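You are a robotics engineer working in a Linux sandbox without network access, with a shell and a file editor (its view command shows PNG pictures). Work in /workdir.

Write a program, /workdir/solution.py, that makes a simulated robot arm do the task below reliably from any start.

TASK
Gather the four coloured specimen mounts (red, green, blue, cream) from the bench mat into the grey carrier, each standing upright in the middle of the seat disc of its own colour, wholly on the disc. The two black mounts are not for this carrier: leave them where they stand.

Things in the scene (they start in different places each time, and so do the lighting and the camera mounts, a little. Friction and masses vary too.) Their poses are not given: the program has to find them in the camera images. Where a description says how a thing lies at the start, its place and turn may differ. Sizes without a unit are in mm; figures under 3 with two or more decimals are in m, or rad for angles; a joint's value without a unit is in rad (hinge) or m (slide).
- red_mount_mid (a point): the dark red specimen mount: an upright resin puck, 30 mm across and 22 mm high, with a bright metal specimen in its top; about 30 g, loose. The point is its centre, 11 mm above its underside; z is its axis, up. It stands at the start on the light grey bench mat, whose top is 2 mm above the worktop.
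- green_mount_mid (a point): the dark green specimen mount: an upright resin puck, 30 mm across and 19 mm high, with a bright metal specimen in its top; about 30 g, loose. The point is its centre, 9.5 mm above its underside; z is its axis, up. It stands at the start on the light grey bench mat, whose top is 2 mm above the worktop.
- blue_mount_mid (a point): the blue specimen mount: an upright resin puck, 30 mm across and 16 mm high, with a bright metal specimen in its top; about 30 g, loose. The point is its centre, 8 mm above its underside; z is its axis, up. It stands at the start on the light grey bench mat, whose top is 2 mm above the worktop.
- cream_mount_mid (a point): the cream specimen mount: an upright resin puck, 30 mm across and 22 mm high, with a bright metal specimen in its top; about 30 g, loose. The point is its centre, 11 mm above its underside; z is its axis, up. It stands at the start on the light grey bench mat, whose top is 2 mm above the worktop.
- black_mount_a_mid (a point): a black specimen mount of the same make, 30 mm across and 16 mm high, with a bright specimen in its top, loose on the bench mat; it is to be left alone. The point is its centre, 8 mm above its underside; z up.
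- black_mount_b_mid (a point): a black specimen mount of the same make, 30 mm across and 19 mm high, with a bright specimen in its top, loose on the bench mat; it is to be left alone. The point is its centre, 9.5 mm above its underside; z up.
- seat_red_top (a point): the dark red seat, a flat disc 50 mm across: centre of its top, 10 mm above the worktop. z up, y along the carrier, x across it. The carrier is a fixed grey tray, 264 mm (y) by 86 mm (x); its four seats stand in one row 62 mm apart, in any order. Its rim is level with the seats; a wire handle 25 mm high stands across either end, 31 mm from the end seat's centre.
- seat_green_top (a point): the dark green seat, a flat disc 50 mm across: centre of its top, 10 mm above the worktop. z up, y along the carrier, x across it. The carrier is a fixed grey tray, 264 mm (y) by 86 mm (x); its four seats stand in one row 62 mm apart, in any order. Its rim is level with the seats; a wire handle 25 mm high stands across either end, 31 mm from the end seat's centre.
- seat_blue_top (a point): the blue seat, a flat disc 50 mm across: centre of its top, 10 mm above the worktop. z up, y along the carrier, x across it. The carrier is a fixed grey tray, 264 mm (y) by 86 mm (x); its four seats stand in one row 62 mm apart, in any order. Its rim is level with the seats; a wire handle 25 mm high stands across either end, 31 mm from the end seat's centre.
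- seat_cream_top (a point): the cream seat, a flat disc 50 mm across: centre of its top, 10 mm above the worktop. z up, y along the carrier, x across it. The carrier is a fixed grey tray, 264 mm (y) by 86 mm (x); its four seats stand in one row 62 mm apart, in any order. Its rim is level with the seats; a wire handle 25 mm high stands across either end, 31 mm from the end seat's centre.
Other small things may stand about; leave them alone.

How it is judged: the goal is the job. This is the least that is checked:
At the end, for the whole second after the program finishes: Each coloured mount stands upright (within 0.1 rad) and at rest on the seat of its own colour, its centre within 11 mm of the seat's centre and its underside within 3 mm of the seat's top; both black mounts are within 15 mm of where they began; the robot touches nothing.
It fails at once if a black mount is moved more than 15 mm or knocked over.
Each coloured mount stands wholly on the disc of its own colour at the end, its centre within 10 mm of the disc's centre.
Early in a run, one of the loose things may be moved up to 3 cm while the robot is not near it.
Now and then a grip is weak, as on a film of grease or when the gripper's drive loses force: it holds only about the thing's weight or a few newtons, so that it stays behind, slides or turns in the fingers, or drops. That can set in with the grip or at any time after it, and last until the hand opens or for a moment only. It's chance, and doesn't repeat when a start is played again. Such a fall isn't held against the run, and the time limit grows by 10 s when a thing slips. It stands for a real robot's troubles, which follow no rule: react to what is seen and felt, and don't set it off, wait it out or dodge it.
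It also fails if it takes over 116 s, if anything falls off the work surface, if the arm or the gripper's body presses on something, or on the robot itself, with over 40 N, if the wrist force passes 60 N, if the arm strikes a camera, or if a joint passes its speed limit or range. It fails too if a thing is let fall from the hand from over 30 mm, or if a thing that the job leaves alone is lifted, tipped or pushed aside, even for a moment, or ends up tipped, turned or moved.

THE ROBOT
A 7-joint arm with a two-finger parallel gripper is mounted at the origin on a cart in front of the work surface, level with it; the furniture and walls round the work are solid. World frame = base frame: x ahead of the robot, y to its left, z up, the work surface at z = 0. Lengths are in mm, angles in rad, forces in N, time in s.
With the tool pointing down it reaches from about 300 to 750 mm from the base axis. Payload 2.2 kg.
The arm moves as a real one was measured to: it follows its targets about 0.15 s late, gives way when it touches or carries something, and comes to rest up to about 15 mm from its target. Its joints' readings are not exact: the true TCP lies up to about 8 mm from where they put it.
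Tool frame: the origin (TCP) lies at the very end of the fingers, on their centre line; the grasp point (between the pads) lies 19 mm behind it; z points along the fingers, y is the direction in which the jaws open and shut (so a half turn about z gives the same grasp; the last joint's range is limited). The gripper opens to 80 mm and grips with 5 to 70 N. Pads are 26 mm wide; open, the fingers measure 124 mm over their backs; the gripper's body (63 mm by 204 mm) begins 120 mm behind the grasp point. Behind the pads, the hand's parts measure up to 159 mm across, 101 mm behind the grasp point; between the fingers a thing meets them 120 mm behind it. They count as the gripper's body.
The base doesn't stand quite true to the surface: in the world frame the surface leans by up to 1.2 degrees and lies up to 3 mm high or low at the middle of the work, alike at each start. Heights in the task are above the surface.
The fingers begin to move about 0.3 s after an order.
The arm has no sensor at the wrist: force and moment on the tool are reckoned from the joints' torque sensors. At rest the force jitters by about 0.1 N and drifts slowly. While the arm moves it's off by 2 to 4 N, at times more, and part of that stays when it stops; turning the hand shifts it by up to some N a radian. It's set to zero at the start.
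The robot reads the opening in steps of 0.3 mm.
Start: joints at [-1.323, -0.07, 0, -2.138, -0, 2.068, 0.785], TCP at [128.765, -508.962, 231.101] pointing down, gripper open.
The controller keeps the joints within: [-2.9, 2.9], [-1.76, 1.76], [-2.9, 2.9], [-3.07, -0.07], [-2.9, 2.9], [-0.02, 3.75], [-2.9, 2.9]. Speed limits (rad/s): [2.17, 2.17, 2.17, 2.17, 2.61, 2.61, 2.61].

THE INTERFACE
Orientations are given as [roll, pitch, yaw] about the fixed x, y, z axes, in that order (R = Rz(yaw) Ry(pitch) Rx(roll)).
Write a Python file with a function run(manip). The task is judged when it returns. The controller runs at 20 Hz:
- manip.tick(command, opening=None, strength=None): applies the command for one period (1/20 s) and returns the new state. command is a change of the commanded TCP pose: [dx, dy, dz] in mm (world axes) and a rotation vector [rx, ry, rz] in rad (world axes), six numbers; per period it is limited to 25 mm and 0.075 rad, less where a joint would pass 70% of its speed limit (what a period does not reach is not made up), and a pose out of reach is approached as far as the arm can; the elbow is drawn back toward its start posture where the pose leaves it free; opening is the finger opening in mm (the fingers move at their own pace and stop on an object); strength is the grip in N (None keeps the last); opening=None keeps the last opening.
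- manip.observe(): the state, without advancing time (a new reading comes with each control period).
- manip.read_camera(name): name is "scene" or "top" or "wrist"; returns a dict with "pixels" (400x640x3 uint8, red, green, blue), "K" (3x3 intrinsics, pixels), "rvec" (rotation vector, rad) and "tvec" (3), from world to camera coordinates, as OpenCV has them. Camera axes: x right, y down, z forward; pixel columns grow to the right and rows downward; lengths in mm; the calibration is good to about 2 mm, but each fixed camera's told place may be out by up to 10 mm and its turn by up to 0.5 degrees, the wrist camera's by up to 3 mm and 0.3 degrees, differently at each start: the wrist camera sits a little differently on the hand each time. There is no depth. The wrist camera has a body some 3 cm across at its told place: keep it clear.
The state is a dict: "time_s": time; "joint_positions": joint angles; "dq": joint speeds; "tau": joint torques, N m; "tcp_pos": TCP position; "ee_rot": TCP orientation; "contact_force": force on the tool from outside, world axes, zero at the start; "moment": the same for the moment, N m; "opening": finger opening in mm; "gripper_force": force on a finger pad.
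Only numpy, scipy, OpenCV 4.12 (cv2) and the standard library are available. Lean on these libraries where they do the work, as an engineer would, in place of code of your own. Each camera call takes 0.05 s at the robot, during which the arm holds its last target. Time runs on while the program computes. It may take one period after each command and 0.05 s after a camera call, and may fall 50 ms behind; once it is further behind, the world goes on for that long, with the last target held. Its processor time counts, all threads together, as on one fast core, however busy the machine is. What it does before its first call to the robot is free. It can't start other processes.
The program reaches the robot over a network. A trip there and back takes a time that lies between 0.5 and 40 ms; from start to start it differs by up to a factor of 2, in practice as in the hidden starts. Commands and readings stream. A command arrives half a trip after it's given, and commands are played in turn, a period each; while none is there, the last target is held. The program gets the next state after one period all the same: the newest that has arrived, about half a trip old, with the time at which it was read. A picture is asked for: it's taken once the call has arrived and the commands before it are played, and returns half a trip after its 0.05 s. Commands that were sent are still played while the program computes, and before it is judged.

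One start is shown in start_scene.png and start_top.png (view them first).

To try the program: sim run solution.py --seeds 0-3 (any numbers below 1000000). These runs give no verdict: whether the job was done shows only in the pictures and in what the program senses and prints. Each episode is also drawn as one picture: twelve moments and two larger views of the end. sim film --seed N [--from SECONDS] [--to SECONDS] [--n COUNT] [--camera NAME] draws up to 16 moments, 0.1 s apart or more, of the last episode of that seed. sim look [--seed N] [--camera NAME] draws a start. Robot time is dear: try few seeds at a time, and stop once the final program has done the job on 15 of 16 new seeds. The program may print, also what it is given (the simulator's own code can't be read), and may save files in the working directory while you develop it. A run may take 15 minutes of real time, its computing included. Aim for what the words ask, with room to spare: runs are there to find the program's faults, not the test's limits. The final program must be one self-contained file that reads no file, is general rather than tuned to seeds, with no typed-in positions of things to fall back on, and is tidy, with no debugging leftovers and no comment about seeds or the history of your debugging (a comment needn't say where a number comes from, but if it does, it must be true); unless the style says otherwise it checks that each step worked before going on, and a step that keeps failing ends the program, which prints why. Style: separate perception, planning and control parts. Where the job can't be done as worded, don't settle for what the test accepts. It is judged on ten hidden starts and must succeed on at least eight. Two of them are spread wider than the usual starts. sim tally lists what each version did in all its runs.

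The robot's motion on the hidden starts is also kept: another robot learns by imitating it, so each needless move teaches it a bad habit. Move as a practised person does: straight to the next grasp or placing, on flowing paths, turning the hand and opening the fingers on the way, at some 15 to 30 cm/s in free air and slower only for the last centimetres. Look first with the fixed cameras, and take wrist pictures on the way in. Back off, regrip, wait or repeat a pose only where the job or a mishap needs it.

View /workdir/start_scene.png

View /workdir/start_top.png

```bash
cd /workdir; ls -la; sim --help; nproc; python3 -c "import cv2,scipy,numpy;print(cv2.__version__,scipy.__version__,numpy.__version__)"
```

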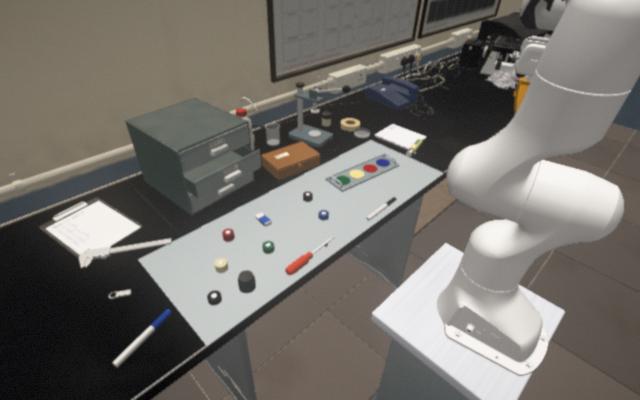

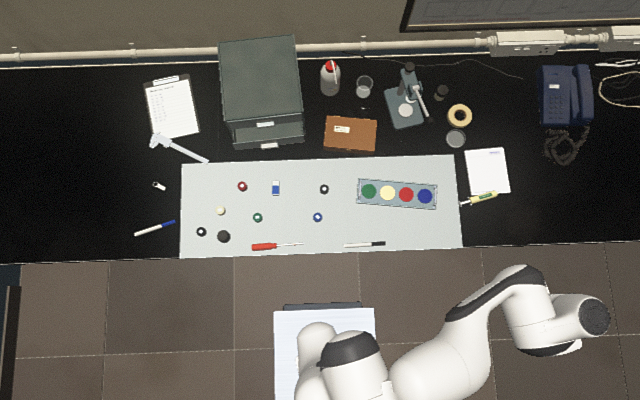

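```text
total 824
drwxr-xr-x  3 agent agent   4096 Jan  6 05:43 .
drwxr-xr-x 23 root  root    4096 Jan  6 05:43 ..
drwxr-xr-x  2 agent agent   4096 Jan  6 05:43 pics
-rw-r--r--  1 agent agent 379099 Jan  1  1970 start_scene.png
-rw-r--r--  1 agent agent 447805 Jan  1  1970 start_top.png
usage: sim [-h] {run,look,film,tally} ...

positional arguments:
  {run,look,film,tally}

options:
  -h, --help            show this help message and exit
4
4.12.0 1.16.1 2.3.5
```

```bash
cd /workdir; for c in run look film tally; do sim $c --help; done; ls pics; for s in 1 2 3 4 5 6; do sim look --seed $s --camera top; done; sim look --seed 1 --camera wrist
```

```text
usage: sim run [-h] [--seeds SEEDS] [--film] program

positional arguments:
  program

options:
  -h, --help     show this help message and exit
  --seeds SEEDS
  --film
usage: sim look [-h] [--seed SEED] [--camera CAMERA]

options:
  -h, --help       show this help message and exit
  --seed SEED
  --camera CAMERA
usage: sim film [-h] [--seed SEED] [--from START] [--to STOP] [--n N]
                [--camera CAMERA]

options:
  -h, --help       show this help message and exit
  --seed SEED
  --from START
  --to STOP
  --n N
  --camera CAMERA
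usage: sim tally [-h] [program]

positional arguments:
  program

options:
  -h, --help  show this help message and exit
picture: /workdir/pics/look_1.png
picture: /workdir/pics/look_2.png
picture: /workdir/pics/look_3.png
picture: /workdir/pics/look_4.png
picture: /workdir/pics/look_5.png
picture: /workdir/pics/look_6.png
picture: /workdir/pics/look_7.png
```

```bash
cd /workdir; python3 -c "
import cv2,numpy as np
I=[cv2.imread(f'pics/look_{i}.png') for i in range(1,7)]
print(I[0].shape)
cv2.imwrite('m.png',np.vstack([np.hstack(I[i:i+2]) for i in (0,2,4)]))"
```

View /workdir/m.png

View /workdir/pics/look_7.png

```text
(400, 640, 3)
```

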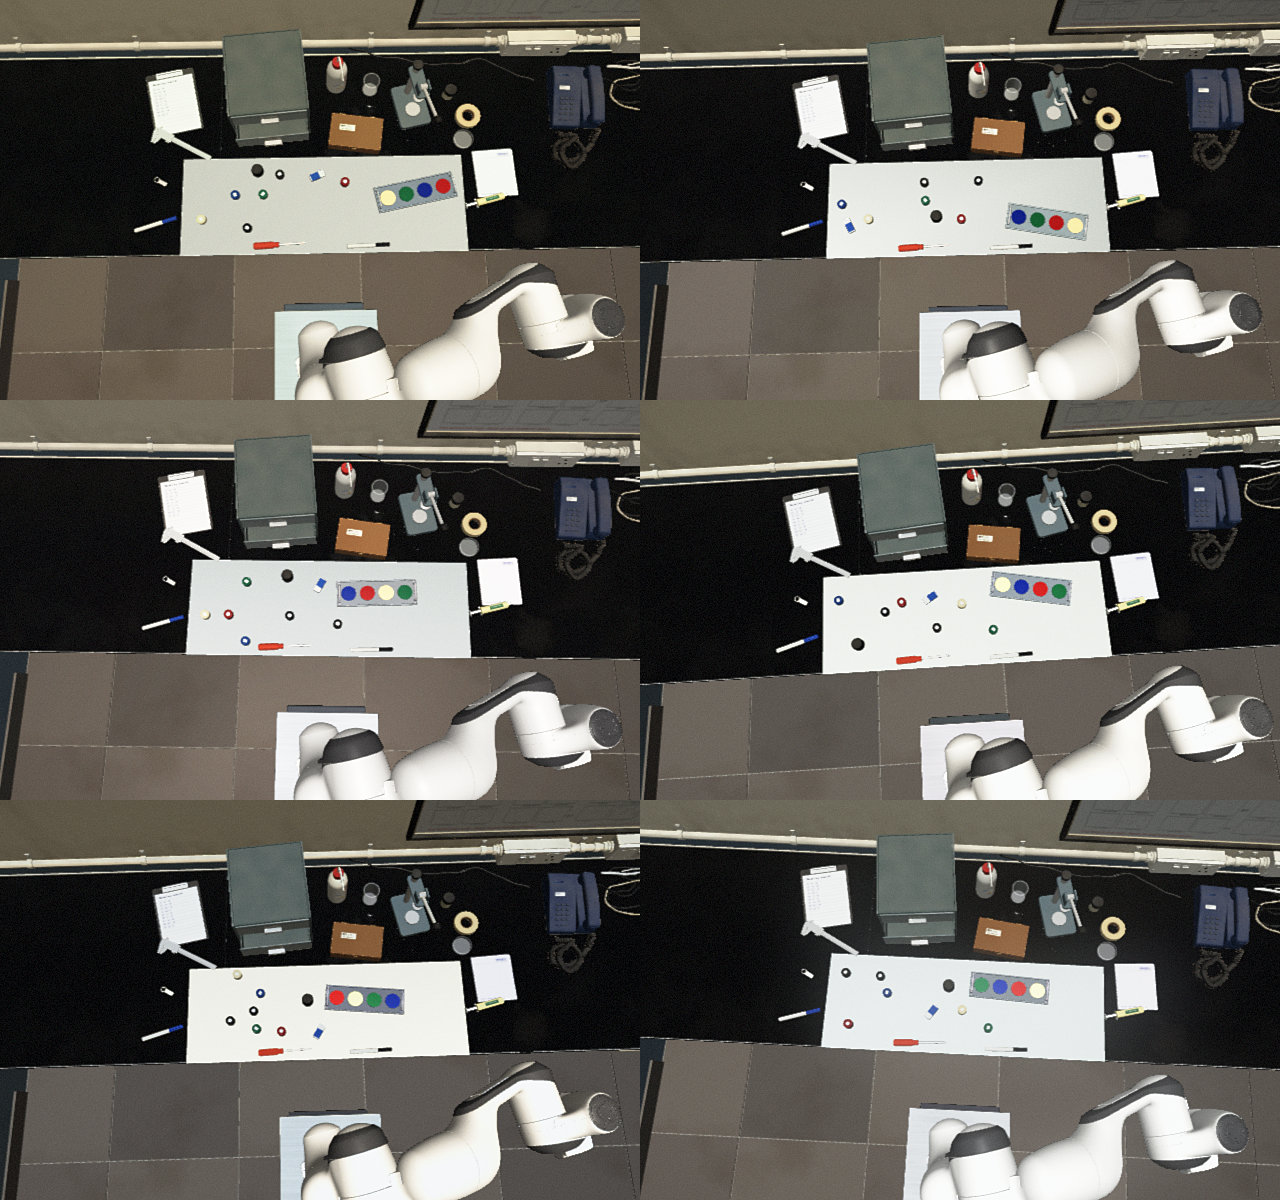

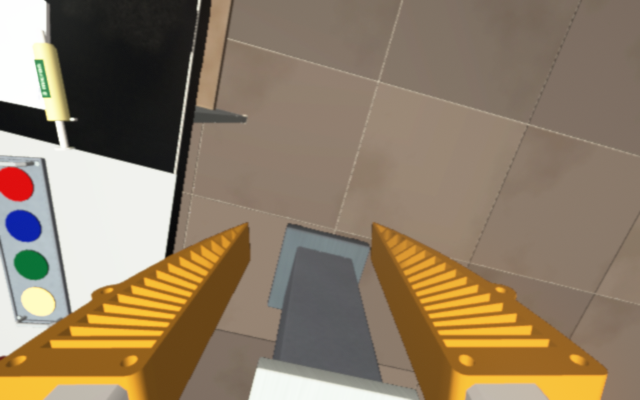

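```bash
cd /workdir; mkdir -p data; cat > probe0.py <<'E'
import numpy as np, pickle, time, os
def run(m):
    d={'s':m.observe()}
    for n in ('top','scene','wrist'): d[n]=m.read_camera(n)
    k=len([f for f in os.listdir('/workdir/data') if f.startswith('st')])
    pickle.dump(d,open('/workdir/data/st_%d.pkl'%int(d['top']['pixels'].sum()),'wb'))
    print(int(d['top']['pixels'].sum()))
E
time sim run probe0.py --seeds 0-3; ls data; python3 -c "
import pickle,glob,cv2,numpy as np
np.set_printoptions(precision=3,suppress=True)
from scipy.spatial.transform import Rotation as Ro
for f in glob.glob('data/st*'):
  d=pickle.load(open(f,'rb'));print(d['s'])
  for n in ('top','scene','wrist'):
    c=d[n];R=cv2.Rodrigues(np.array(c['rvec']))[0];C=-R.T@c['tvec'];print(n,list(c),np.array(c['K']).ravel(),C,R[2])
  T=Ro.from_euler('xyz',d['s']['ee_rot']).as_matrix();print(T.T@(C-d['s']['tcp_pos']),T.T@R.T)
"
```

```text
seed 0: ran (1.47 s)
  peaks (forces smoothed over 0.04 s; joint_speed as a share of its limit): {'wrist_N': 0.06, 'joint_speed': 0.0}
  printed:
    74764238
seed 1: ran (1.47 s)
  peaks (forces smoothed over 0.04 s; joint_speed as a share of its limit): {'wrist_N': 0.06, 'joint_speed': 0.0}
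  printed:
    72344615
seed 2: ran (1.47 s)
  peaks (forces smoothed over 0.04 s; joint_speed as a share of its limit): {'wrist_N': 0.06, 'joint_speed': 0.0}
  printed:
    74050856
seed 3: ran (1.47 s)
  peaks (forces smoothed over 0.04 s; joint_speed as a share of its limit): {'wrist_N': 0.06, 'joint_speed': 0.0}
  printed:
    76162427
4 run
st_72344615.pkl
st_74050856.pkl
st_74764238.pkl
st_76162427.pkl
{'time_s': 0.0, 'joint_positions': array([-1.323, -0.07 ,  0.   , -2.139,  0.   ,  2.068,  0.785]), 'dq': array([-0.001, -0.   ,  0.002,  0.001,  0.001,  0.001,  0.001]), 'tau': array([ -0.525, -28.035,  -0.612,  22.941,   0.558,   2.474,   0.01 ]), 'tcp_pos': array([ 128.724, -508.42 ,  230.538]), 'ee_rot': array([ 3.142,  0.001, -1.323]), 'contact_force': array([0., 0., 0.]), 'moment': array([ 0.003, -0.006,  0.002]), 'gripper_force': 0.0, 'opening': 80.598}
top ['pixels', 'K', 'rvec', 'tvec'] [470.827   0.    321.216   0.    470.827 205.442   0.      0.      1.   ] [ 150.112   20.587 1491.706] [ 0.212 -0.    -0.977]
scene ['pixels', 'K', 'rvec', 'tvec'] [362.725   0.    316.417   0.    362.725 197.781   0.      0.      1.   ] [-84.263 599.445 667.007] [ 0.576 -0.547 -0.608]
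wrist ['pixels', 'K', 'rvec', 'tvec'] [297.891   0.    319.028   0.    297.891 200.637   0.      0.      1.   ] [ 142.667 -578.877  414.828] [-0.059  0.24  -0.969]
[  71.508    3.779 -184.374] [[-0.001 -0.969 -0.246]
 [ 1.    -0.001 -0.002]
 [ 0.002 -0.246  0.969]]
{'time_s': 0.0, 'joint_positions': array([-1.323, -0.07 ,  0.   , -2.139,  0.   ,  2.068,  0.785]), 'dq': array([ 0.   ,  0.001, -0.   , -0.001,  0.   , -0.001,  0.   ]), 'tau': array([ -0.516, -28.04 ,  -0.622,  22.919,   0.551,   2.477,   0.012]), 'tcp_pos': array([ 128.725, -508.42 ,  230.539]), 'ee_rot': array([ 3.142,  0.001, -1.323]), 'contact_force': array([0., 0., 0.]), 'moment': array([-0.002, -0.003, -0.004]), 'gripper_force': 0.0, 'opening': 80.598}
top ['pixels', 'K', 'rvec', 'tvec'] [470.827   0.    321.216   0.    470.827 205.442   0.      0.      1.   ] [ 154.209   10.905 1519.167] [ 0.218  0.002 -0.976]
scene ['pixels', 'K', 'rvec', 'tvec'] [362.725   0.    316.417   0.    362.725 197.781   0.      0.      1.   ] [-97.431 595.369 677.116] [ 0.571 -0.552 -0.607]
wrist ['pixels', 'K', 'rvec', 'tvec'] [297.891   0.    319.028   0.    297.891 200.637   0.      0.      1.   ] [ 142.665 -578.878  414.828] [-0.059  0.24  -0.969]
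[  71.508    3.781 -184.373] [[-0.001 -0.969 -0.246]
 [ 1.    -0.001 -0.002]
 [ 0.002 -0.246  0.969]]
{'time_s': 0.0, 'joint_positions': array([-1.323, -0.07 ,  0.   , -2.139,  0.   ,  2.068,  0.785]), 'dq': array([-0.002, -0.001, -0.001, -0.   ,  0.001,  0.002,  0.   ]), 'tau': array([ -0.526, -28.045,  -0.617,  22.929,   0.548,   2.47 ,   0.01 ]), 'tcp_pos': array([ 128.724, -508.419,  230.54 ]), 'ee_rot': array([ 3.142,  0.001, -1.323]), 'contact_force': array([0., 0., 0.]), 'moment': array([-0.002, -0.001, -0.003]), 'gripper_force': 0.0, 'opening': 80.598}
top ['pixels', 'K', 'rvec', 'tvec'] [470.827   0.    321.216   0.    470.827 205.442   0.      0.      1.   ] [ 155.152   29.748 1499.476] [ 0.233  0.    -0.973]
scene ['pixels', 'K', 'rvec', 'tvec'] [362.725   0.    316.417   0.    362.725 197.781   0.      0.      1.   ] [-102.181  579.889  667.816] [ 0.554 -0.567 -0.61 ]
wrist ['pixels', 'K', 'rvec', 'tvec'] [297.891   0.    319.028   0.    297.891 200.637   0.      0.      1.   ] [ 142.665 -578.878  414.828] [-0.059  0.24  -0.969]
[  71.508    3.782 -184.373] [[-0.001 -0.969 -0.246]
 [ 1.    -0.001 -0.002]
 [ 0.002 -0.246  0.969]]
{'time_s': 0.0, 'joint_positions': array([-1.323, -0.07 ,  0.   , -2.139, -0.   ,  2.068,  0.785]), 'dq': array([ 0.001,  0.   ,  0.001, -0.001,  0.001,  0.   ,  0.   ]), 'tau': array([ -0.527, -28.045,  -0.628,  22.928,   0.551,   2.471,  -0.001]), 'tcp_pos': array([ 128.726, -508.42 ,  230.539]), 'ee_rot': array([ 3.142,  0.001, -1.323]), 'contact_force': array([0., 0., 0.]), 'moment': array([ 0.001,  0.004, -0.002]), 'gripper_force': 0.0, 'opening': 80.598}
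top ['pixels', 'K', 'rvec', 'tvec'] [470.827   0.    321.216   0.    470.827 205.442   0.      0.      1.   ] [ 139.325   11.068 1524.842] [ 0.23   0.006 -0.973]
scene ['pixels', 'K', 'rvec', 'tvec'] [362.725   0.    316.417   0.    362.725 197.781   0.      0.      1.   ] [-108.206  582.801  672.348] [ 0.564 -0.553 -0.613]
wrist ['pixels', 'K', 'rvec', 'tvec'] [297.891   0.    319.028   0.    297.891 200.637   0.      0.      1.   ] [ 142.667 -578.876  414.83 ] [-0.059  0.24  -0.969]
[  71.506    3.781 -184.375] [[-0.001 -0.969 -0.246]
 [ 1.    -0.001 -0.002]
 [ 0.002 -0.246  0.969]]

real	0m5.013s
user	0m0.028s
sys	0m0.008s
```

```bash
cd /workdir; cat > u.py <<'E'
import pickle,glob,cv2,numpy as np
np.set_printoptions(precision=2,suppress=True,linewidth=160)
def ortho(c,x0,x1,y0,y1,z,res):
    R=cv2.Rodrigues(np.array(c['rvec']))[0];t=np.array(c['tvec']);K=np.array(c['K'])
    A=np.array([[0,-res,x1],[-res,0,y1],[0,0,1.]])
    H=K@np.c_[R[:,0],R[:,1],R[:,2]*z+t]@A
    return cv2.warpPerspective(c['pixels'],H,(int((y1-y0)/res),int((x1-x0)/res)),flags=cv2.INTER_CUBIC|cv2.WARP_INVERSE_MAP)
E
python3 -c "
from u import *
o=[]
for f in sorted(glob.glob('data/st*'))[:2]:
  d=pickle.load(open(f,'rb'))
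  a=ortho(d['top'],300,900,-550,550,2,0.8).copy()
  for x in range(300,901,100): cv2.putText(a,str(x),(0,int((900-x)/.8)),0,.5,(255,255,0)); cv2.line(a,(0,int((900-x)/.8)),(1400,int((900-x)/.8)),(255,0,255))
  o.append(a)
cv2.imwrite('m.png',np.vstack(o)[...,::-1])
cv2.imwrite('m2.png',cv2.resize(d['scene']['pixels'][60:360,100:460,::-1],None,fx=4,fy=4,interpolation=cv2.INTER_CUBIC))
"; ls -R run | head
```

View /workdir/m.png

View /workdir/m2.png

```text
ls: cannot access 'run': No such file or directory
```

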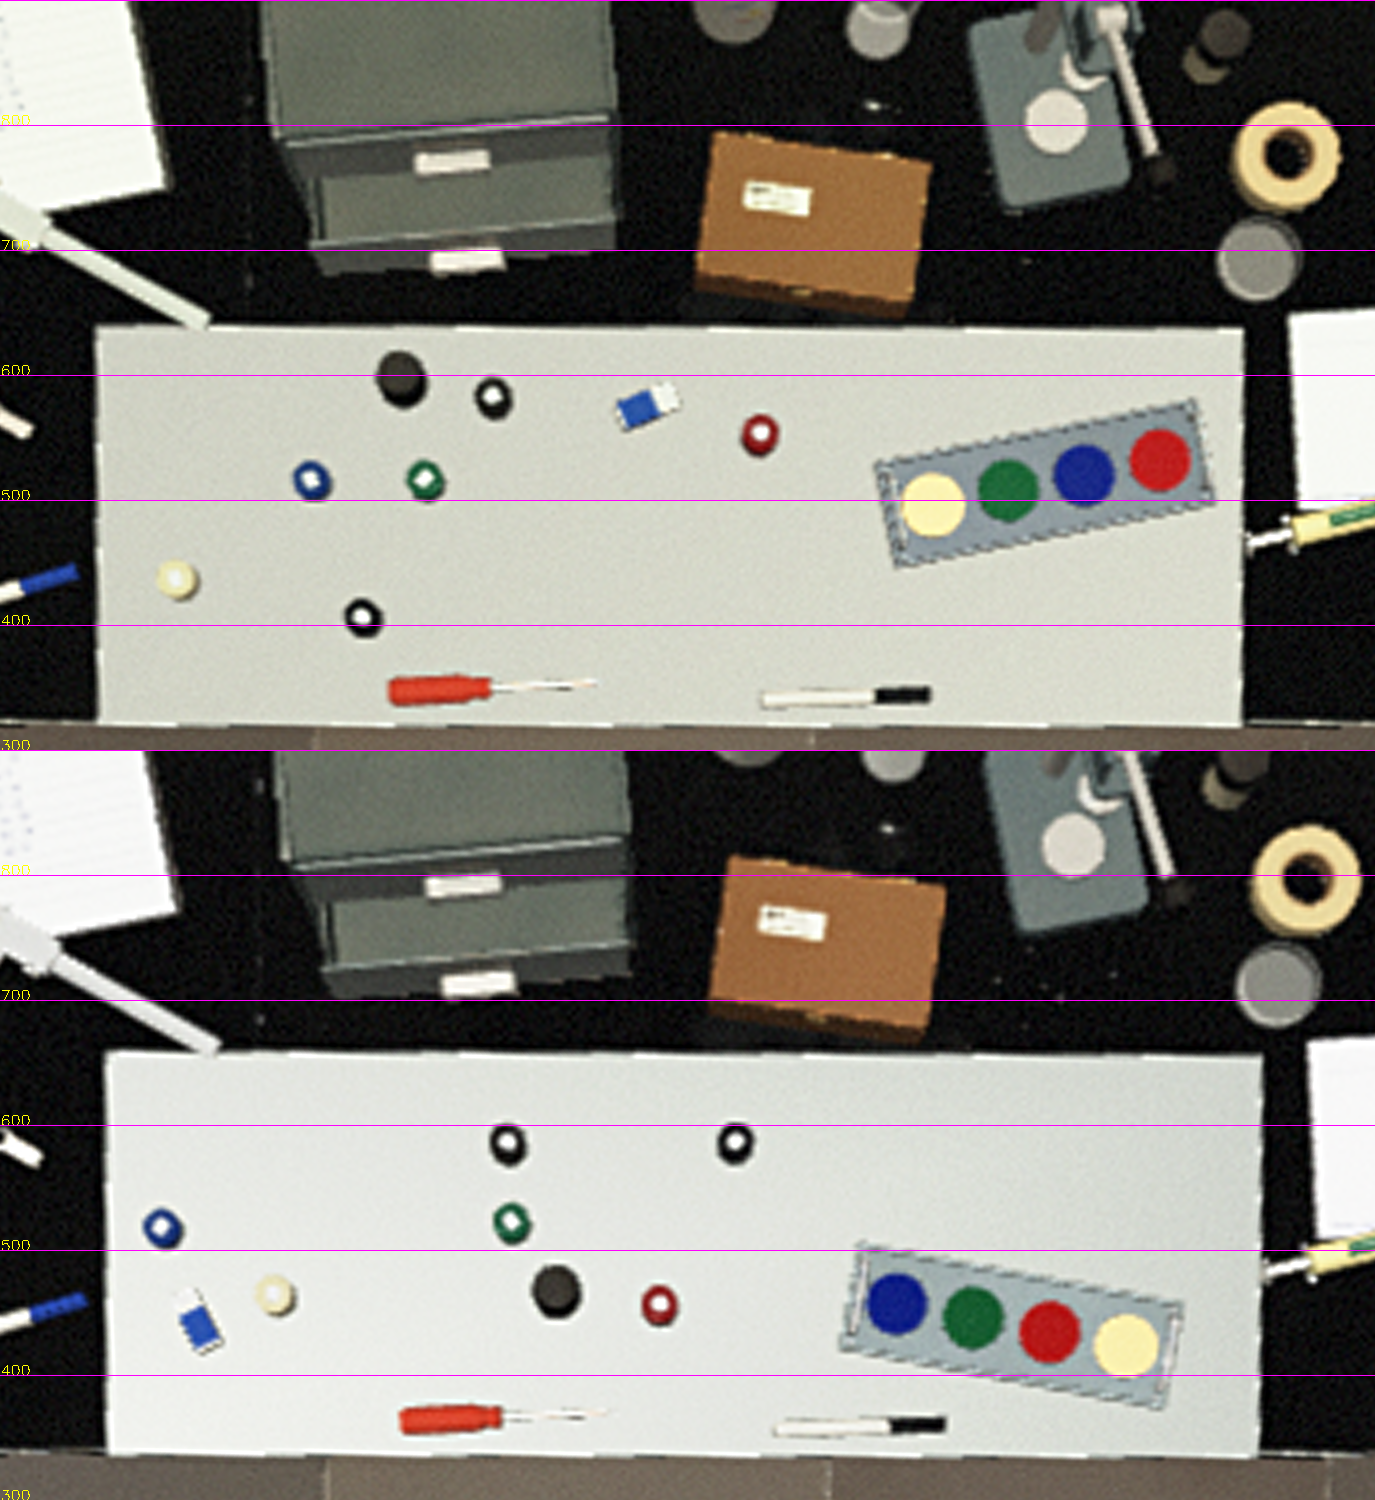

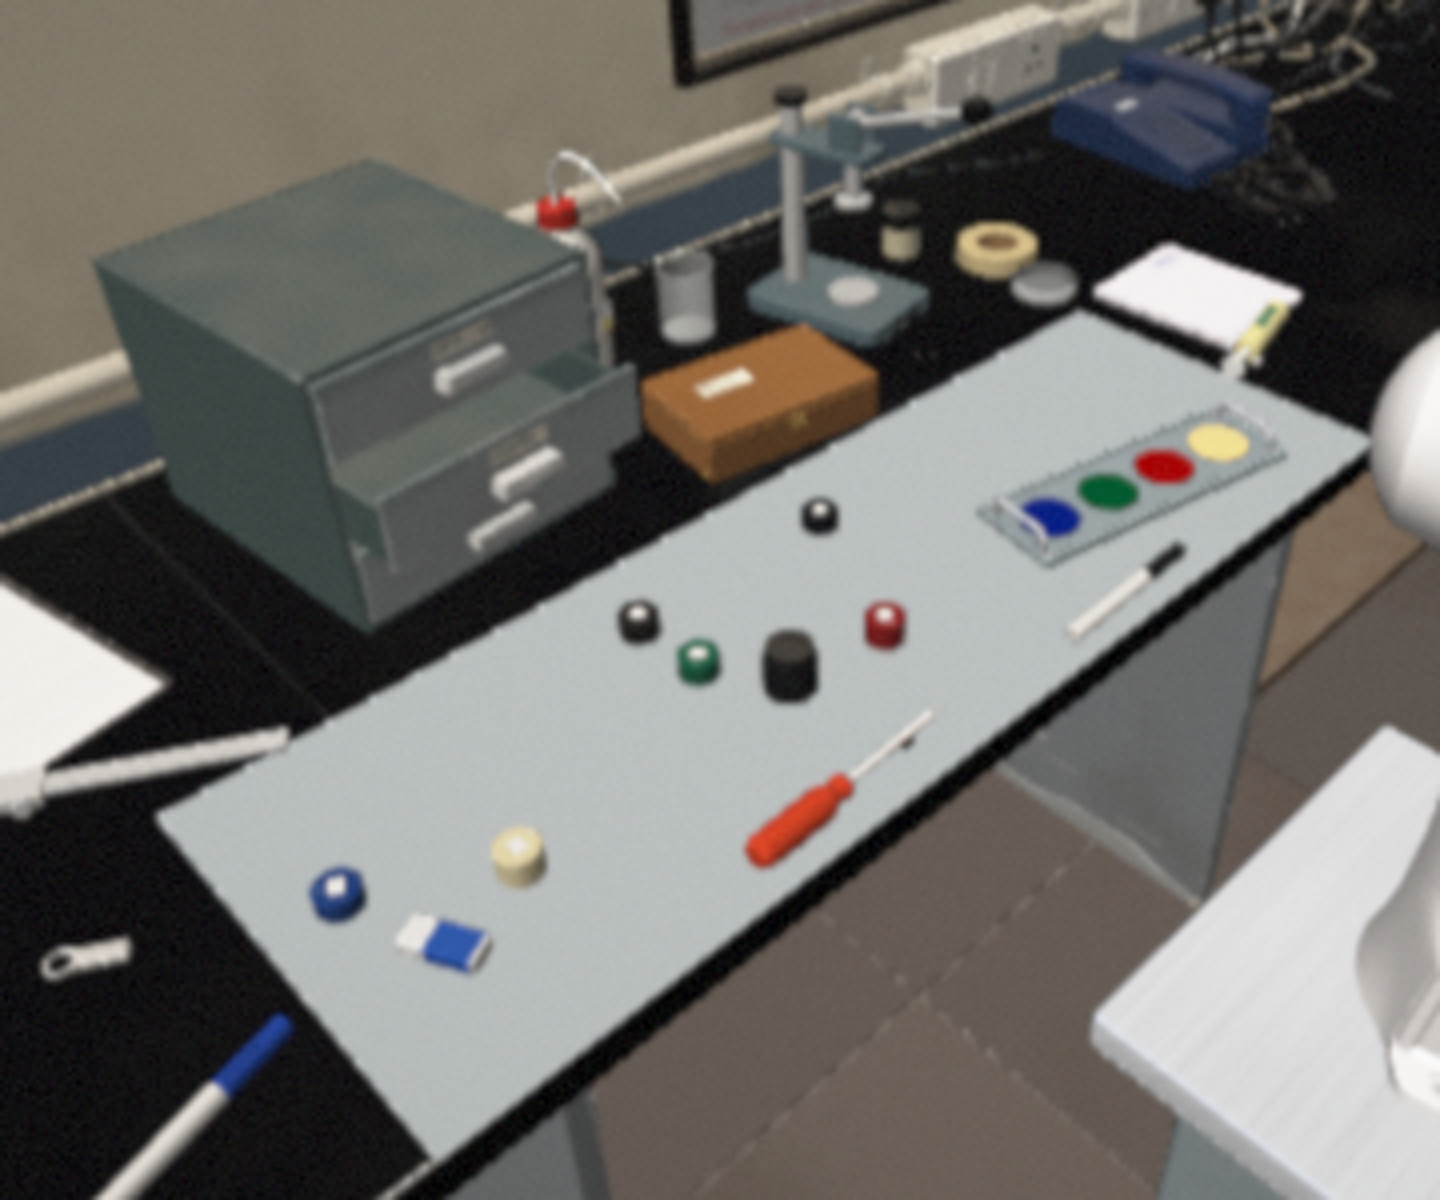

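```bash
cd /workdir; for s in $(seq 10 41); do sim look --seed $s --camera top; done | tail -1; python3 -c "
from u import *
I=[cv2.resize(cv2.imread(f'pics/look_{i}.png')[135:275,165:495],None,fx=1.4,fy=1.4,interpolation=cv2.INTER_CUBIC) for i in range(8,40)]
cv2.imwrite('m.png',np.vstack([np.hstack(I[i:i+4]) for i in range(0,32,4)]))
d=pickle.load(open('data/st_74050856.pkl','rb'))
def P(c): return np.array(c['K'])@np.c_[cv2.Rodrigues(np.array(c['rvec']))[0],c['tvec']]
def top(u,v):
  p=P(d['top'])@[900-v*.8,550-u*.8,2,1];return p[:2]/p[2]
for n,a,b in [('cab top L',(288,112),(305,380)),('cab top R',(625,88),(585,255)),('drawer L',(330,220),(378,502)),('drawer R',(630,192),(635,365)),('handle',(480,240),(530,468)),('box',(712,245),(710,440)),('knob',(1175,140),(975,110)),('cap',(556,538),(790,648))]:
  X=cv2.triangulatePoints(P(d['top']),P(d['scene']),top(*a),np.array([100+b[0]/4,60+b[1]/4]));print(n,(X[:3]/X[3]).ravel())
"
```

View /workdir/m.png

```text
picture: /workdir/pics/look_39.png
cab top L [722.45 277.04 195.84]
cab top R [740.57  42.58 192.74]
drawer L [680.45 264.87 113.06]
drawer R [698.21  40.7  115.7 ]
handle [673.5  155.24  89.6 ]
box [694.89 -21.45  19.62]
knob [ 696.73 -338.45  207.19]
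cap [464.58 102.48  13.6 ]
```

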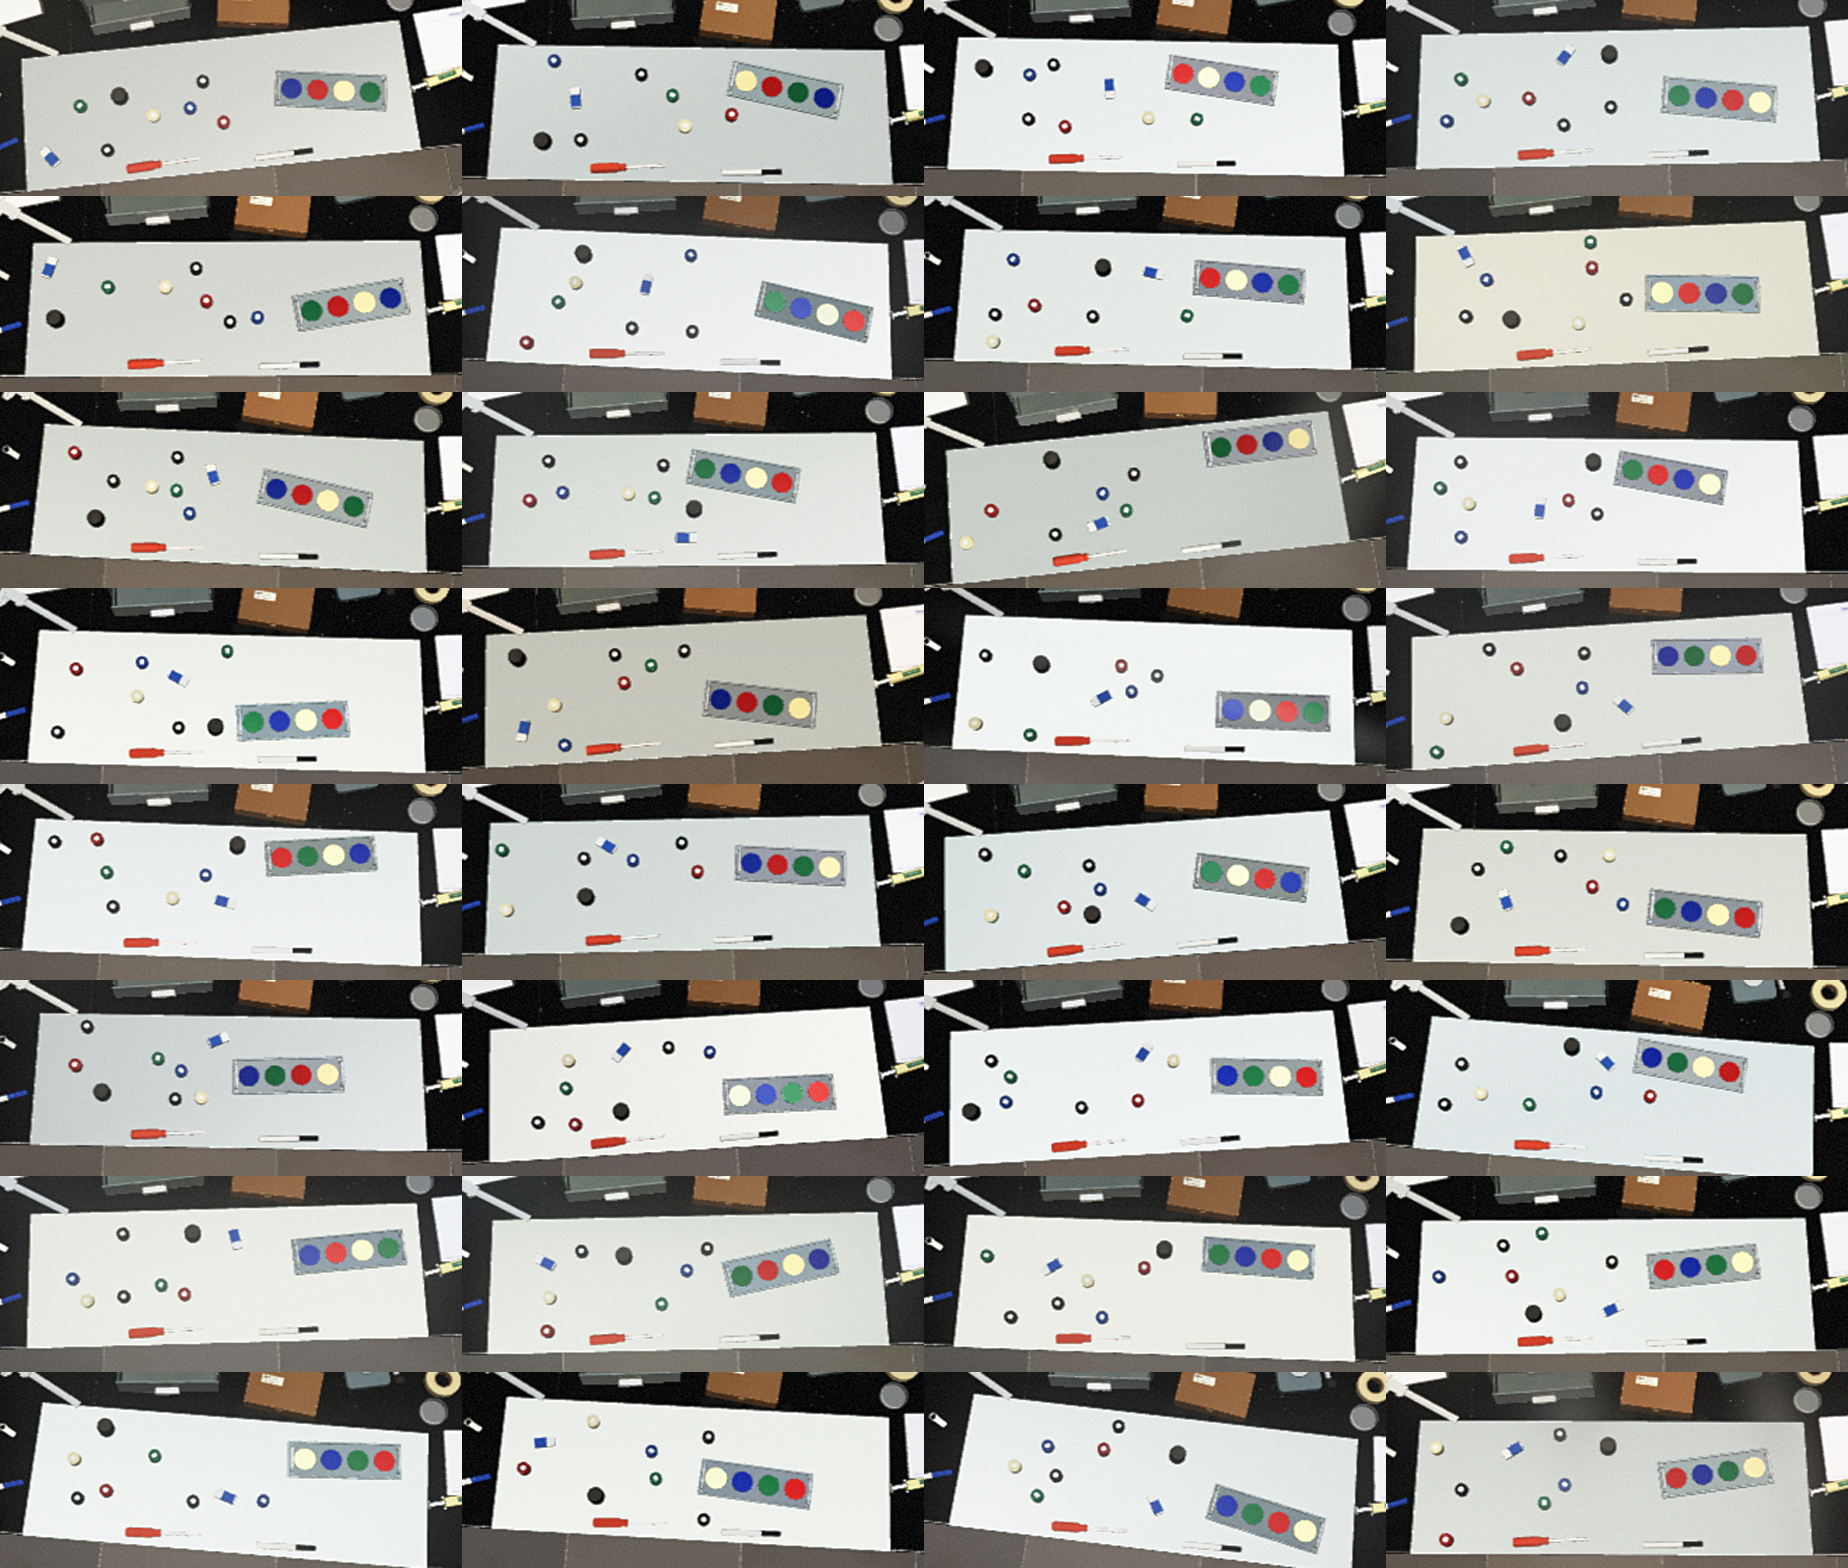

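```bash
cd /workdir; cat > p_top.py <<'E'
import cv2
import numpy as np
from scipy.spatial.transform import Rotation

HEIGHT = {"red": 22.0, "green": 19.0, "blue": 16.0, "cream": 22.0}
MOUNT_R = 15.0
SEAT_R = 25.0
SEAT_PITCH = 62.0
MAT_Z = 2.0
SEAT_Z = 10.0

class View:
    def __init__(self, shot):
        self.pixels = shot["pixels"]
        self.K = np.asarray(shot["K"], float)
        self.R = Rotation.from_rotvec(np.array(shot["rvec"], float)).as_matrix()
        self.centre = -self.R.T @ np.asarray(shot["tvec"], float)

    def project(self, points):
        p = (np.asarray(points) - self.centre) @ (self.K @ self.R).T
        return p[..., :2] / p[..., 2:]

    def plan_view(self, corner, size, step, z):
        columns = np.column_stack([[0, step, 0], [step, 0, 0], np.r_[corner, z] - self.centre])
        return cv2.warpPerspective(self.pixels, self.K @ self.R @ columns, (size[1], size[0]),
                                   flags=cv2.INTER_LINEAR | cv2.WARP_INVERSE_MAP)

def tint(rgb, colour):
    r, g, b = rgb[..., 0], rgb[..., 1], rgb[..., 2]
    if colour == "red":
        return r - np.maximum(g, b)
    if colour == "green":
        return np.minimum(g - r, 2 * (g - b))
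    if colour == "blue":
        return np.minimum(b - r, 2 * (b - g))
    return np.minimum(r, g) - b - np.maximum(r - g - 0.1, 0)

def annulus(inner, outer, half, step):
    n = int(half / step)
    r = step * np.hypot(*np.mgrid[-n:n + 1, -n:n + 1])
    k = ((r >= inner) & (r <= outer)).astype(np.float32)
    return k / k.sum()

class Bench:
    STEP = 2.0
    CORNER = np.array([240.0, -600.0])
    SIZE = (260, 600)
    def __init__(self, view):
        step=self.STEP
        img = view.plan_view(self.CORNER, self.SIZE, step, 14.0)
        grey = cv2.cvtColor(img, cv2.COLOR_RGB2GRAY)
        level = np.percentile(grey, 80)
        bright = cv2.morphologyEx((grey > 0.78 * level).astype(np.uint8), cv2.MORPH_OPEN, np.ones((11, 11), np.uint8))
        contours, _ = cv2.findContours(bright, cv2.RETR_EXTERNAL, cv2.CHAIN_APPROX_SIMPLE)
        box = cv2.boxPoints(cv2.minAreaRect(max(contours, key=cv2.contourArea)))
        mat = cv2.fillConvexPoly(np.zeros_like(grey), np.round(box).astype(np.int32), 1)
        mat = cv2.erode(mat, np.ones((5, 5), np.uint8)) > 0
        self.far_edge = np.sort(box[:, 1])[2:].mean() * step + self.CORNER[0]
        filled = np.where(mat[..., None], img, np.median(img[mat][::20], axis=0).astype(np.uint8))
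        rows, cols = np.nonzero(mat)
        basis = lambda r, c: np.stack([r * 0 + 1.0, r / 100, c / 100, (c / 100) ** 2], -1)
        A, b = basis(rows[::23], cols[::23]), img[rows[::23], cols[::23]].astype(float)
        keep = np.abs(b - np.median(b, 0)).max(1) < 20
        for _ in range(2):
            coef = np.linalg.lstsq(A[keep], b[keep], rcond=None)[0]
            keep = np.abs(b - A @ coef).max(1) < 9
        rgb = np.ones(img.shape, np.float32)
        rgb[mat] = img[mat] / (basis(rows, cols) @ coef)
        self.rgb = rgb
        self.seats, self.mounts, self.sc = {}, {}, {}
        seat_k = annulus(0, 23, 30, step) - 0.5*annulus(27, 30, 30, step)
        ring_k = annulus(8, 14, 24, step) - annulus(19, 24, 24, step) - 0.7 * annulus(0, 4, 24, step)
        tints = {c: np.maximum(tint(rgb, c), 0) for c in HEIGHT}
        free = np.ones(grey.shape, np.uint8)
        for c in HEIGHT:
            _, s, _, at = cv2.minMaxLoc(cv2.filter2D(tints[c], -1, seat_k))
            self.seats[c] = self.CORNER + step * np.array(at[::-1])
            cv2.circle(free, at, int(45 / step), 0, -1)
            self.sc['s'+c]=s
        for c in HEIGHT:
            m=cv2.filter2D(tints[c], -1, ring_k)
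            _, s, _, at = cv2.minMaxLoc(m, free)
            self.mounts[c] = self.CORNER + step * np.array(at[::-1])
            f=cv2.circle(free.copy(),at,12,0,-1)
            self.sc[c]=(s,cv2.minMaxLoc(m,f)[1])
E
cat > t_top.py <<'E'
from u import *
from p_top import *
import time
d=pickle.load(open('data/st_74050856.pkl','rb'))
O=[]
for i in list(range(1,7))+list(range(8,40)):
    c=dict(d['top']);c['pixels']=cv2.imread(f'pics/look_{i}.png')[...,::-1].copy()
    t=time.process_time();b=Bench(View(c));t=time.process_time()-t
    S=np.array(sorted(b.seats.values(),key=lambda p:p[1]))
    print(i,'%.3f'%t,np.linalg.norm(np.diff(S,axis=0),axis=1),[np.array(v) for v in b.sc.values()][4:],np.array([v for v in b.sc.values() if np.isscalar(v)]))
E
python3 t_top.py | sed 's/array//g'
```

```text
1 0.107 [61.19 63.15 63.15] [([0.4 , 0.08]), ([0.24, 0.01]), ([0.33, 0.08]), ([0.17, 0.01])] [0.72 0.34 0.49 0.24]
2 0.107 [60.83 63.15 60.83] [([0.38, 0.08]), ([0.2, 0. ]), ([0.32, 0.07]), ([0.13, 0.01])] [0.7  0.31 0.5  0.27]
3 0.105 [62.   62.03 62.  ] [([0.43, 0.09]), ([0.22, 0.01]), ([0.36, 0.08]), ([0.14, 0.01])] [0.71 0.33 0.54 0.19]
4 0.105 [62.8  62.8  62.51] [([0.34, 0.07]), ([0.18, 0.01]), ([0.3 , 0.07]), ([0.13, 0.01])] [0.77 0.36 0.55 0.15]
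5 0.111 [60.13 62.29 62.29] [([0.3 , 0.07]), ([0.15, 0.01]), ([0.26, 0.07]), ([0.1 , 0.01])] [0.76 0.37 0.53 0.12]
6 0.117 [62.51 60.83 62.51] [([0.28, 0.08]), ([0.14, 0.  ]), ([0.24, 0.06]), ([0.12, 0.01])] [0.62 0.3  0.46 0.12]
8 0.117 [62.29 62.13 62.13] [([0.35, 0.08]), ([0.19, 0.01]), ([0.26, 0.07]), ([0.16, 0.01])] [0.66 0.3  0.45 0.22]
9 0.117 [62.1  64.03 62.1 ] [([0.43, 0.11]), ([0.23, 0.01]), ([0.33, 0.07]), ([0.17, 0.01])] [0.72 0.31 0.53 0.29]
10 0.118 [61.19 61.19 61.19] [([0.34, 0.09]), ([0.18, 0.01]), ([0.3 , 0.07]), ([0.14, 0.01])] [0.72 0.36 0.56 0.1 ]
11 0.108 [62.29 64.5  62.51] [([0.3 , 0.08]), ([0.17, 0.01]), ([0.28, 0.07]), ([0.13, 0.01])] [0.63 0.29 0.46 0.18]
12 0.108 [64.5  62.8  62.51] [([0.44, 0.09]), ([0.23, 0.01]), ([0.34, 0.09]), ([0.16, 0.01])] [0.73 0.33 0.53 0.24]
13 0.109 [62.64 64.03 62.64] [([0.25, 0.05]), ([0.12, 0.  ]), ([0.2 , 0.05]), ([0.11, 0.01])] [0.62 0.3  0.45 0.08]
14 0.113 [60.53 62.51 60.3 ] [([0.35, 0.09]), ([0.18, 0.01]), ([0.32, 0.07]), ([0.14, 0.01])] [0.73 0.35 0.54 0.16]
15 0.121 [64.03 64.12 62.03] [([0.28, 0.06]), ([0.12, 0.01]), ([0.25, 0.07]), ([0.07, 0.01])] [0.64 0.27 0.37 0.17]
16 0.118 [62.1 62.1 62.1] [([0.42, 0.08]), ([0.22, 0.01]), ([0.32, 0.07]), ([0.16, 0.01])] [0.72 0.32 0.53 0.25]
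17 0.111 [61.19 61.61 61.19] [([0.31, 0.08]), ([0.16, 0.01]), ([0.27, 0.06]), ([0.12, 0.01])] [0.71 0.3  0.5  0.2 ]
18 0.107 [62.29 62.13 62.29] [([0.44, 0.09]), ([0.23, 0.02]), ([0.35, 0.08]), ([0.16, 0.01])] [0.68 0.32 0.41 0.28]
19 0.102 [61.19 61.61 61.61] [([0.26, 0.08]), ([0.14, 0.  ]), ([0.23, 0.05]), ([0.12, 0.01])] [0.66 0.28 0.48 0.13]
20 0.109 [60.   62.03 62.  ] [([0.33, 0.07]), ([0.17, 0.01]), ([0.29, 0.08]), ([0.12, 0.01])] [0.74 0.37 0.53 0.13]
21 0.108 [62.51 60.53 62.8 ] [([0.43, 0.09]), ([0.23, 0.  ]), ([0.33, 0.09]), ([0.18, 0.01])] [0.72 0.32 0.53 0.32]
22 0.113 [62.13 62.13 62.13] [([0.21, 0.07]), ([0.16, 0.01]), ([0.21, 0.06]), ([0.13, 0.01])] [0.57 0.29 0.42 0.07]
23 0.094 [62.   62.03 60.03] [([0.29, 0.09]), ([0.15, 0.01]), ([0.23, 0.06]), ([0.11, 0.01])] [0.61 0.23 0.39 0.24]
24 0.100 [62.03 62.03 62.  ] [([0.32, 0.08]), ([0.16, 0.01]), ([0.24, 0.06]), ([0.13, 0.01])] [0.67 0.29 0.51 0.16]
25 0.103 [60.13 62.29 60.3 ] [([0.38, 0.1 ]), ([0.2 , 0.01]), ([0.34, 0.08]), ([0.14, 0.01])] [0.72 0.33 0.52 0.23]
26 0.098 [62.8 62.8 62.8] [([0.37, 0.09]), ([0.2 , 0.01]), ([0.3 , 0.07]), ([0.16, 0.01])] [0.69 0.35 0.54 0.11]
27 0.095 [60.83 62.51 60.83] [([0.39, 0.08]), ([0.21, 0.01]), ([0.34, 0.08]), ([0.13, 0.01])] [0.73 0.34 0.53 0.22]
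28 0.106 [60.   62.   62.03] [([0.37, 0.08]), ([0.19, 0.01]), ([0.31, 0.08]), ([0.16, 0.01])] [0.67 0.28 0.46 0.24]
29 0.109 [62.03 62.   62.03] [([0.32, 0.07]), ([0.16, 0.01]), ([0.26, 0.06]), ([0.12, 0.01])] [0.66 0.35 0.48 0.06]
30 0.105 [62.13 62.03 62.03] [([0.33, 0.08]), ([0.17, 0.01]), ([0.28, 0.06]), ([0.14, 0.01])] [0.76 0.37 0.61 0.12]
31 0.091 [61.61 61.61 61.61] [([0.38, 0.1 ]), ([0.21, 0.01]), ([0.32, 0.07]), ([0.15, 0.01])] [0.71 0.33 0.56 0.21]
32 0.089 [62.29 62.13 64.12] [([0.24, 0.04]), ([0.13, 0.  ]), ([0.22, 0.06]), ([0.1 , 0.01])] [0.6  0.27 0.38 0.15]
33 0.089 [61.19 63.15 63.15] [([0.27, 0.06]), ([0.14, 0.01]), ([0.23, 0.05]), ([0.1 , 0.01])] [0.57 0.23 0.36 0.22]
34 0.095 [62.51 62.29 62.29] [([0.26, 0.05]), ([0.14, 0.01]), ([0.22, 0.06]), ([0.11, 0.01])] [0.67 0.29 0.43 0.18]
35 0.094 [62.13 62.13 60.3 ] [([0.35, 0.1 ]), ([0.19, 0.01]), ([0.29, 0.07]), ([0.14, 0.01])] [0.73 0.35 0.56 0.2 ]
36 0.090 [62.13 64.12 62.03] [([0.29, 0.07]), ([0.15, 0.01]), ([0.24, 0.06]), ([0.13, 0.01])] [0.66 0.3  0.48 0.13]
37 0.092 [61.19 62.8  62.8 ] [([0.33, 0.07]), ([0.17, 0.  ]), ([0.28, 0.06]), ([0.12, 0.01])] [0.76 0.37 0.55 0.15]
38 0.090 [62.03 63.25 62.03] [([0.29, 0.08]), ([0.15, 0.01]), ([0.26, 0.06]), ([0.12, 0.01])] [0.64 0.29 0.47 0.19]
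39 0.090 [60.3  62.29 62.51] [([0.43, 0.08]), ([0.19, 0.  ]), ([0.23, 0.08]), ([0.15, 0.01])] [0.65 0.26 0.45 0.24]
```

```bash
cd /workdir; cat p_top.py > probe1.py; cat >> probe1.py <<'E'

import pickle
def run(m):
    L=[];P=[]
    s=m.observe(); top=m.read_camera('top'); b=Bench(View(top))
    P.append(('top',s,top,0))
    cmd=np.r_[s['tcp_pos'],s['ee_rot'][2]]
    def pic(tag):
        s=m.observe();c=m.read_camera('wrist');P.append((tag,s,c,m.observe()))
    def go(g,T,hold=12,op=None,tag='',every=0):
        nonlocal cmd
        a=cmd.copy();n=int(T*20)
        for i in range(1,n+1+hold):
            u=min(i/n,1);u=u**3*(10-15*u+6*u*u)
            p=a+(np.array(g)-a)*u;d=p-cmd;cmd=p
            s=m.tick([*d[:3],0,0,d[3]],opening=op);L.append((cmd.copy(),s))
            if every and i%every==0: pic(tag+'_mv')
        pic(tag)
    go([*b.seats['cream'],130,0],2.4,op=50,tag='seat',every=10)
    go([*b.seats['cream'],50,0],.8,tag='seat')
    for c in ('cream','green'):
        go([*b.mounts[c],110,0],2.4,tag=c,every=10)
        go([*b.mounts[c],55,0],.7,hold=30,tag=c,every=6)
    for d in ([2,0,0,0],[2,0,0,0],[2,0,0,0],[0,2,0,0],[0,2,0,0],[0,2,0,0],[0,0,2,0],[0,0,2,0],[0,0,2,0]):
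        go(cmd+d,.1,hold=8,tag='step')
    go(cmd,.1,op=30,tag='30',hold=20)
    go(cmd,.1,op=80,tag='80',hold=20)
    pickle.dump((L,P,b.seats,b.mounts),open('/workdir/data/p1_%d.pkl'%int(top['pixels'].sum()),'wb'))
E
time sim run probe1.py --seeds 0,5; ls data; python3 -c "import matplotlib"
```

```text
seed 0: ran (25.91 s, 0.06 s of it while the program computed)
  peaks (forces smoothed over 0.04 s; joint_speed as a share of its limit): {'wrist_N': 2.9, 'joint_speed': 0.25}
seed 5: ran (25.91 s, 0.07 s of it while the program computed)
  peaks (forces smoothed over 0.04 s; joint_speed as a share of its limit): {'wrist_N': 3.78, 'joint_speed': 0.3}
seed 0 drawn, picture: /workdir/pics/film_6_0.png
seed 5 drawn, picture: /workdir/pics/film_6_5.png
2 run
p1_70435614.pkl
p1_74764238.pkl
st_72344615.pkl
st_74050856.pkl
st_74764238.pkl
st_76162427.pkl

real	0m37.441s
user	0m0.035s
sys	0m0.004s
Traceback (most recent call last):
  File "<string>", line 1, in <module>
    import matplotlib
ModuleNotFoundError: No module named 'matplotlib'
```

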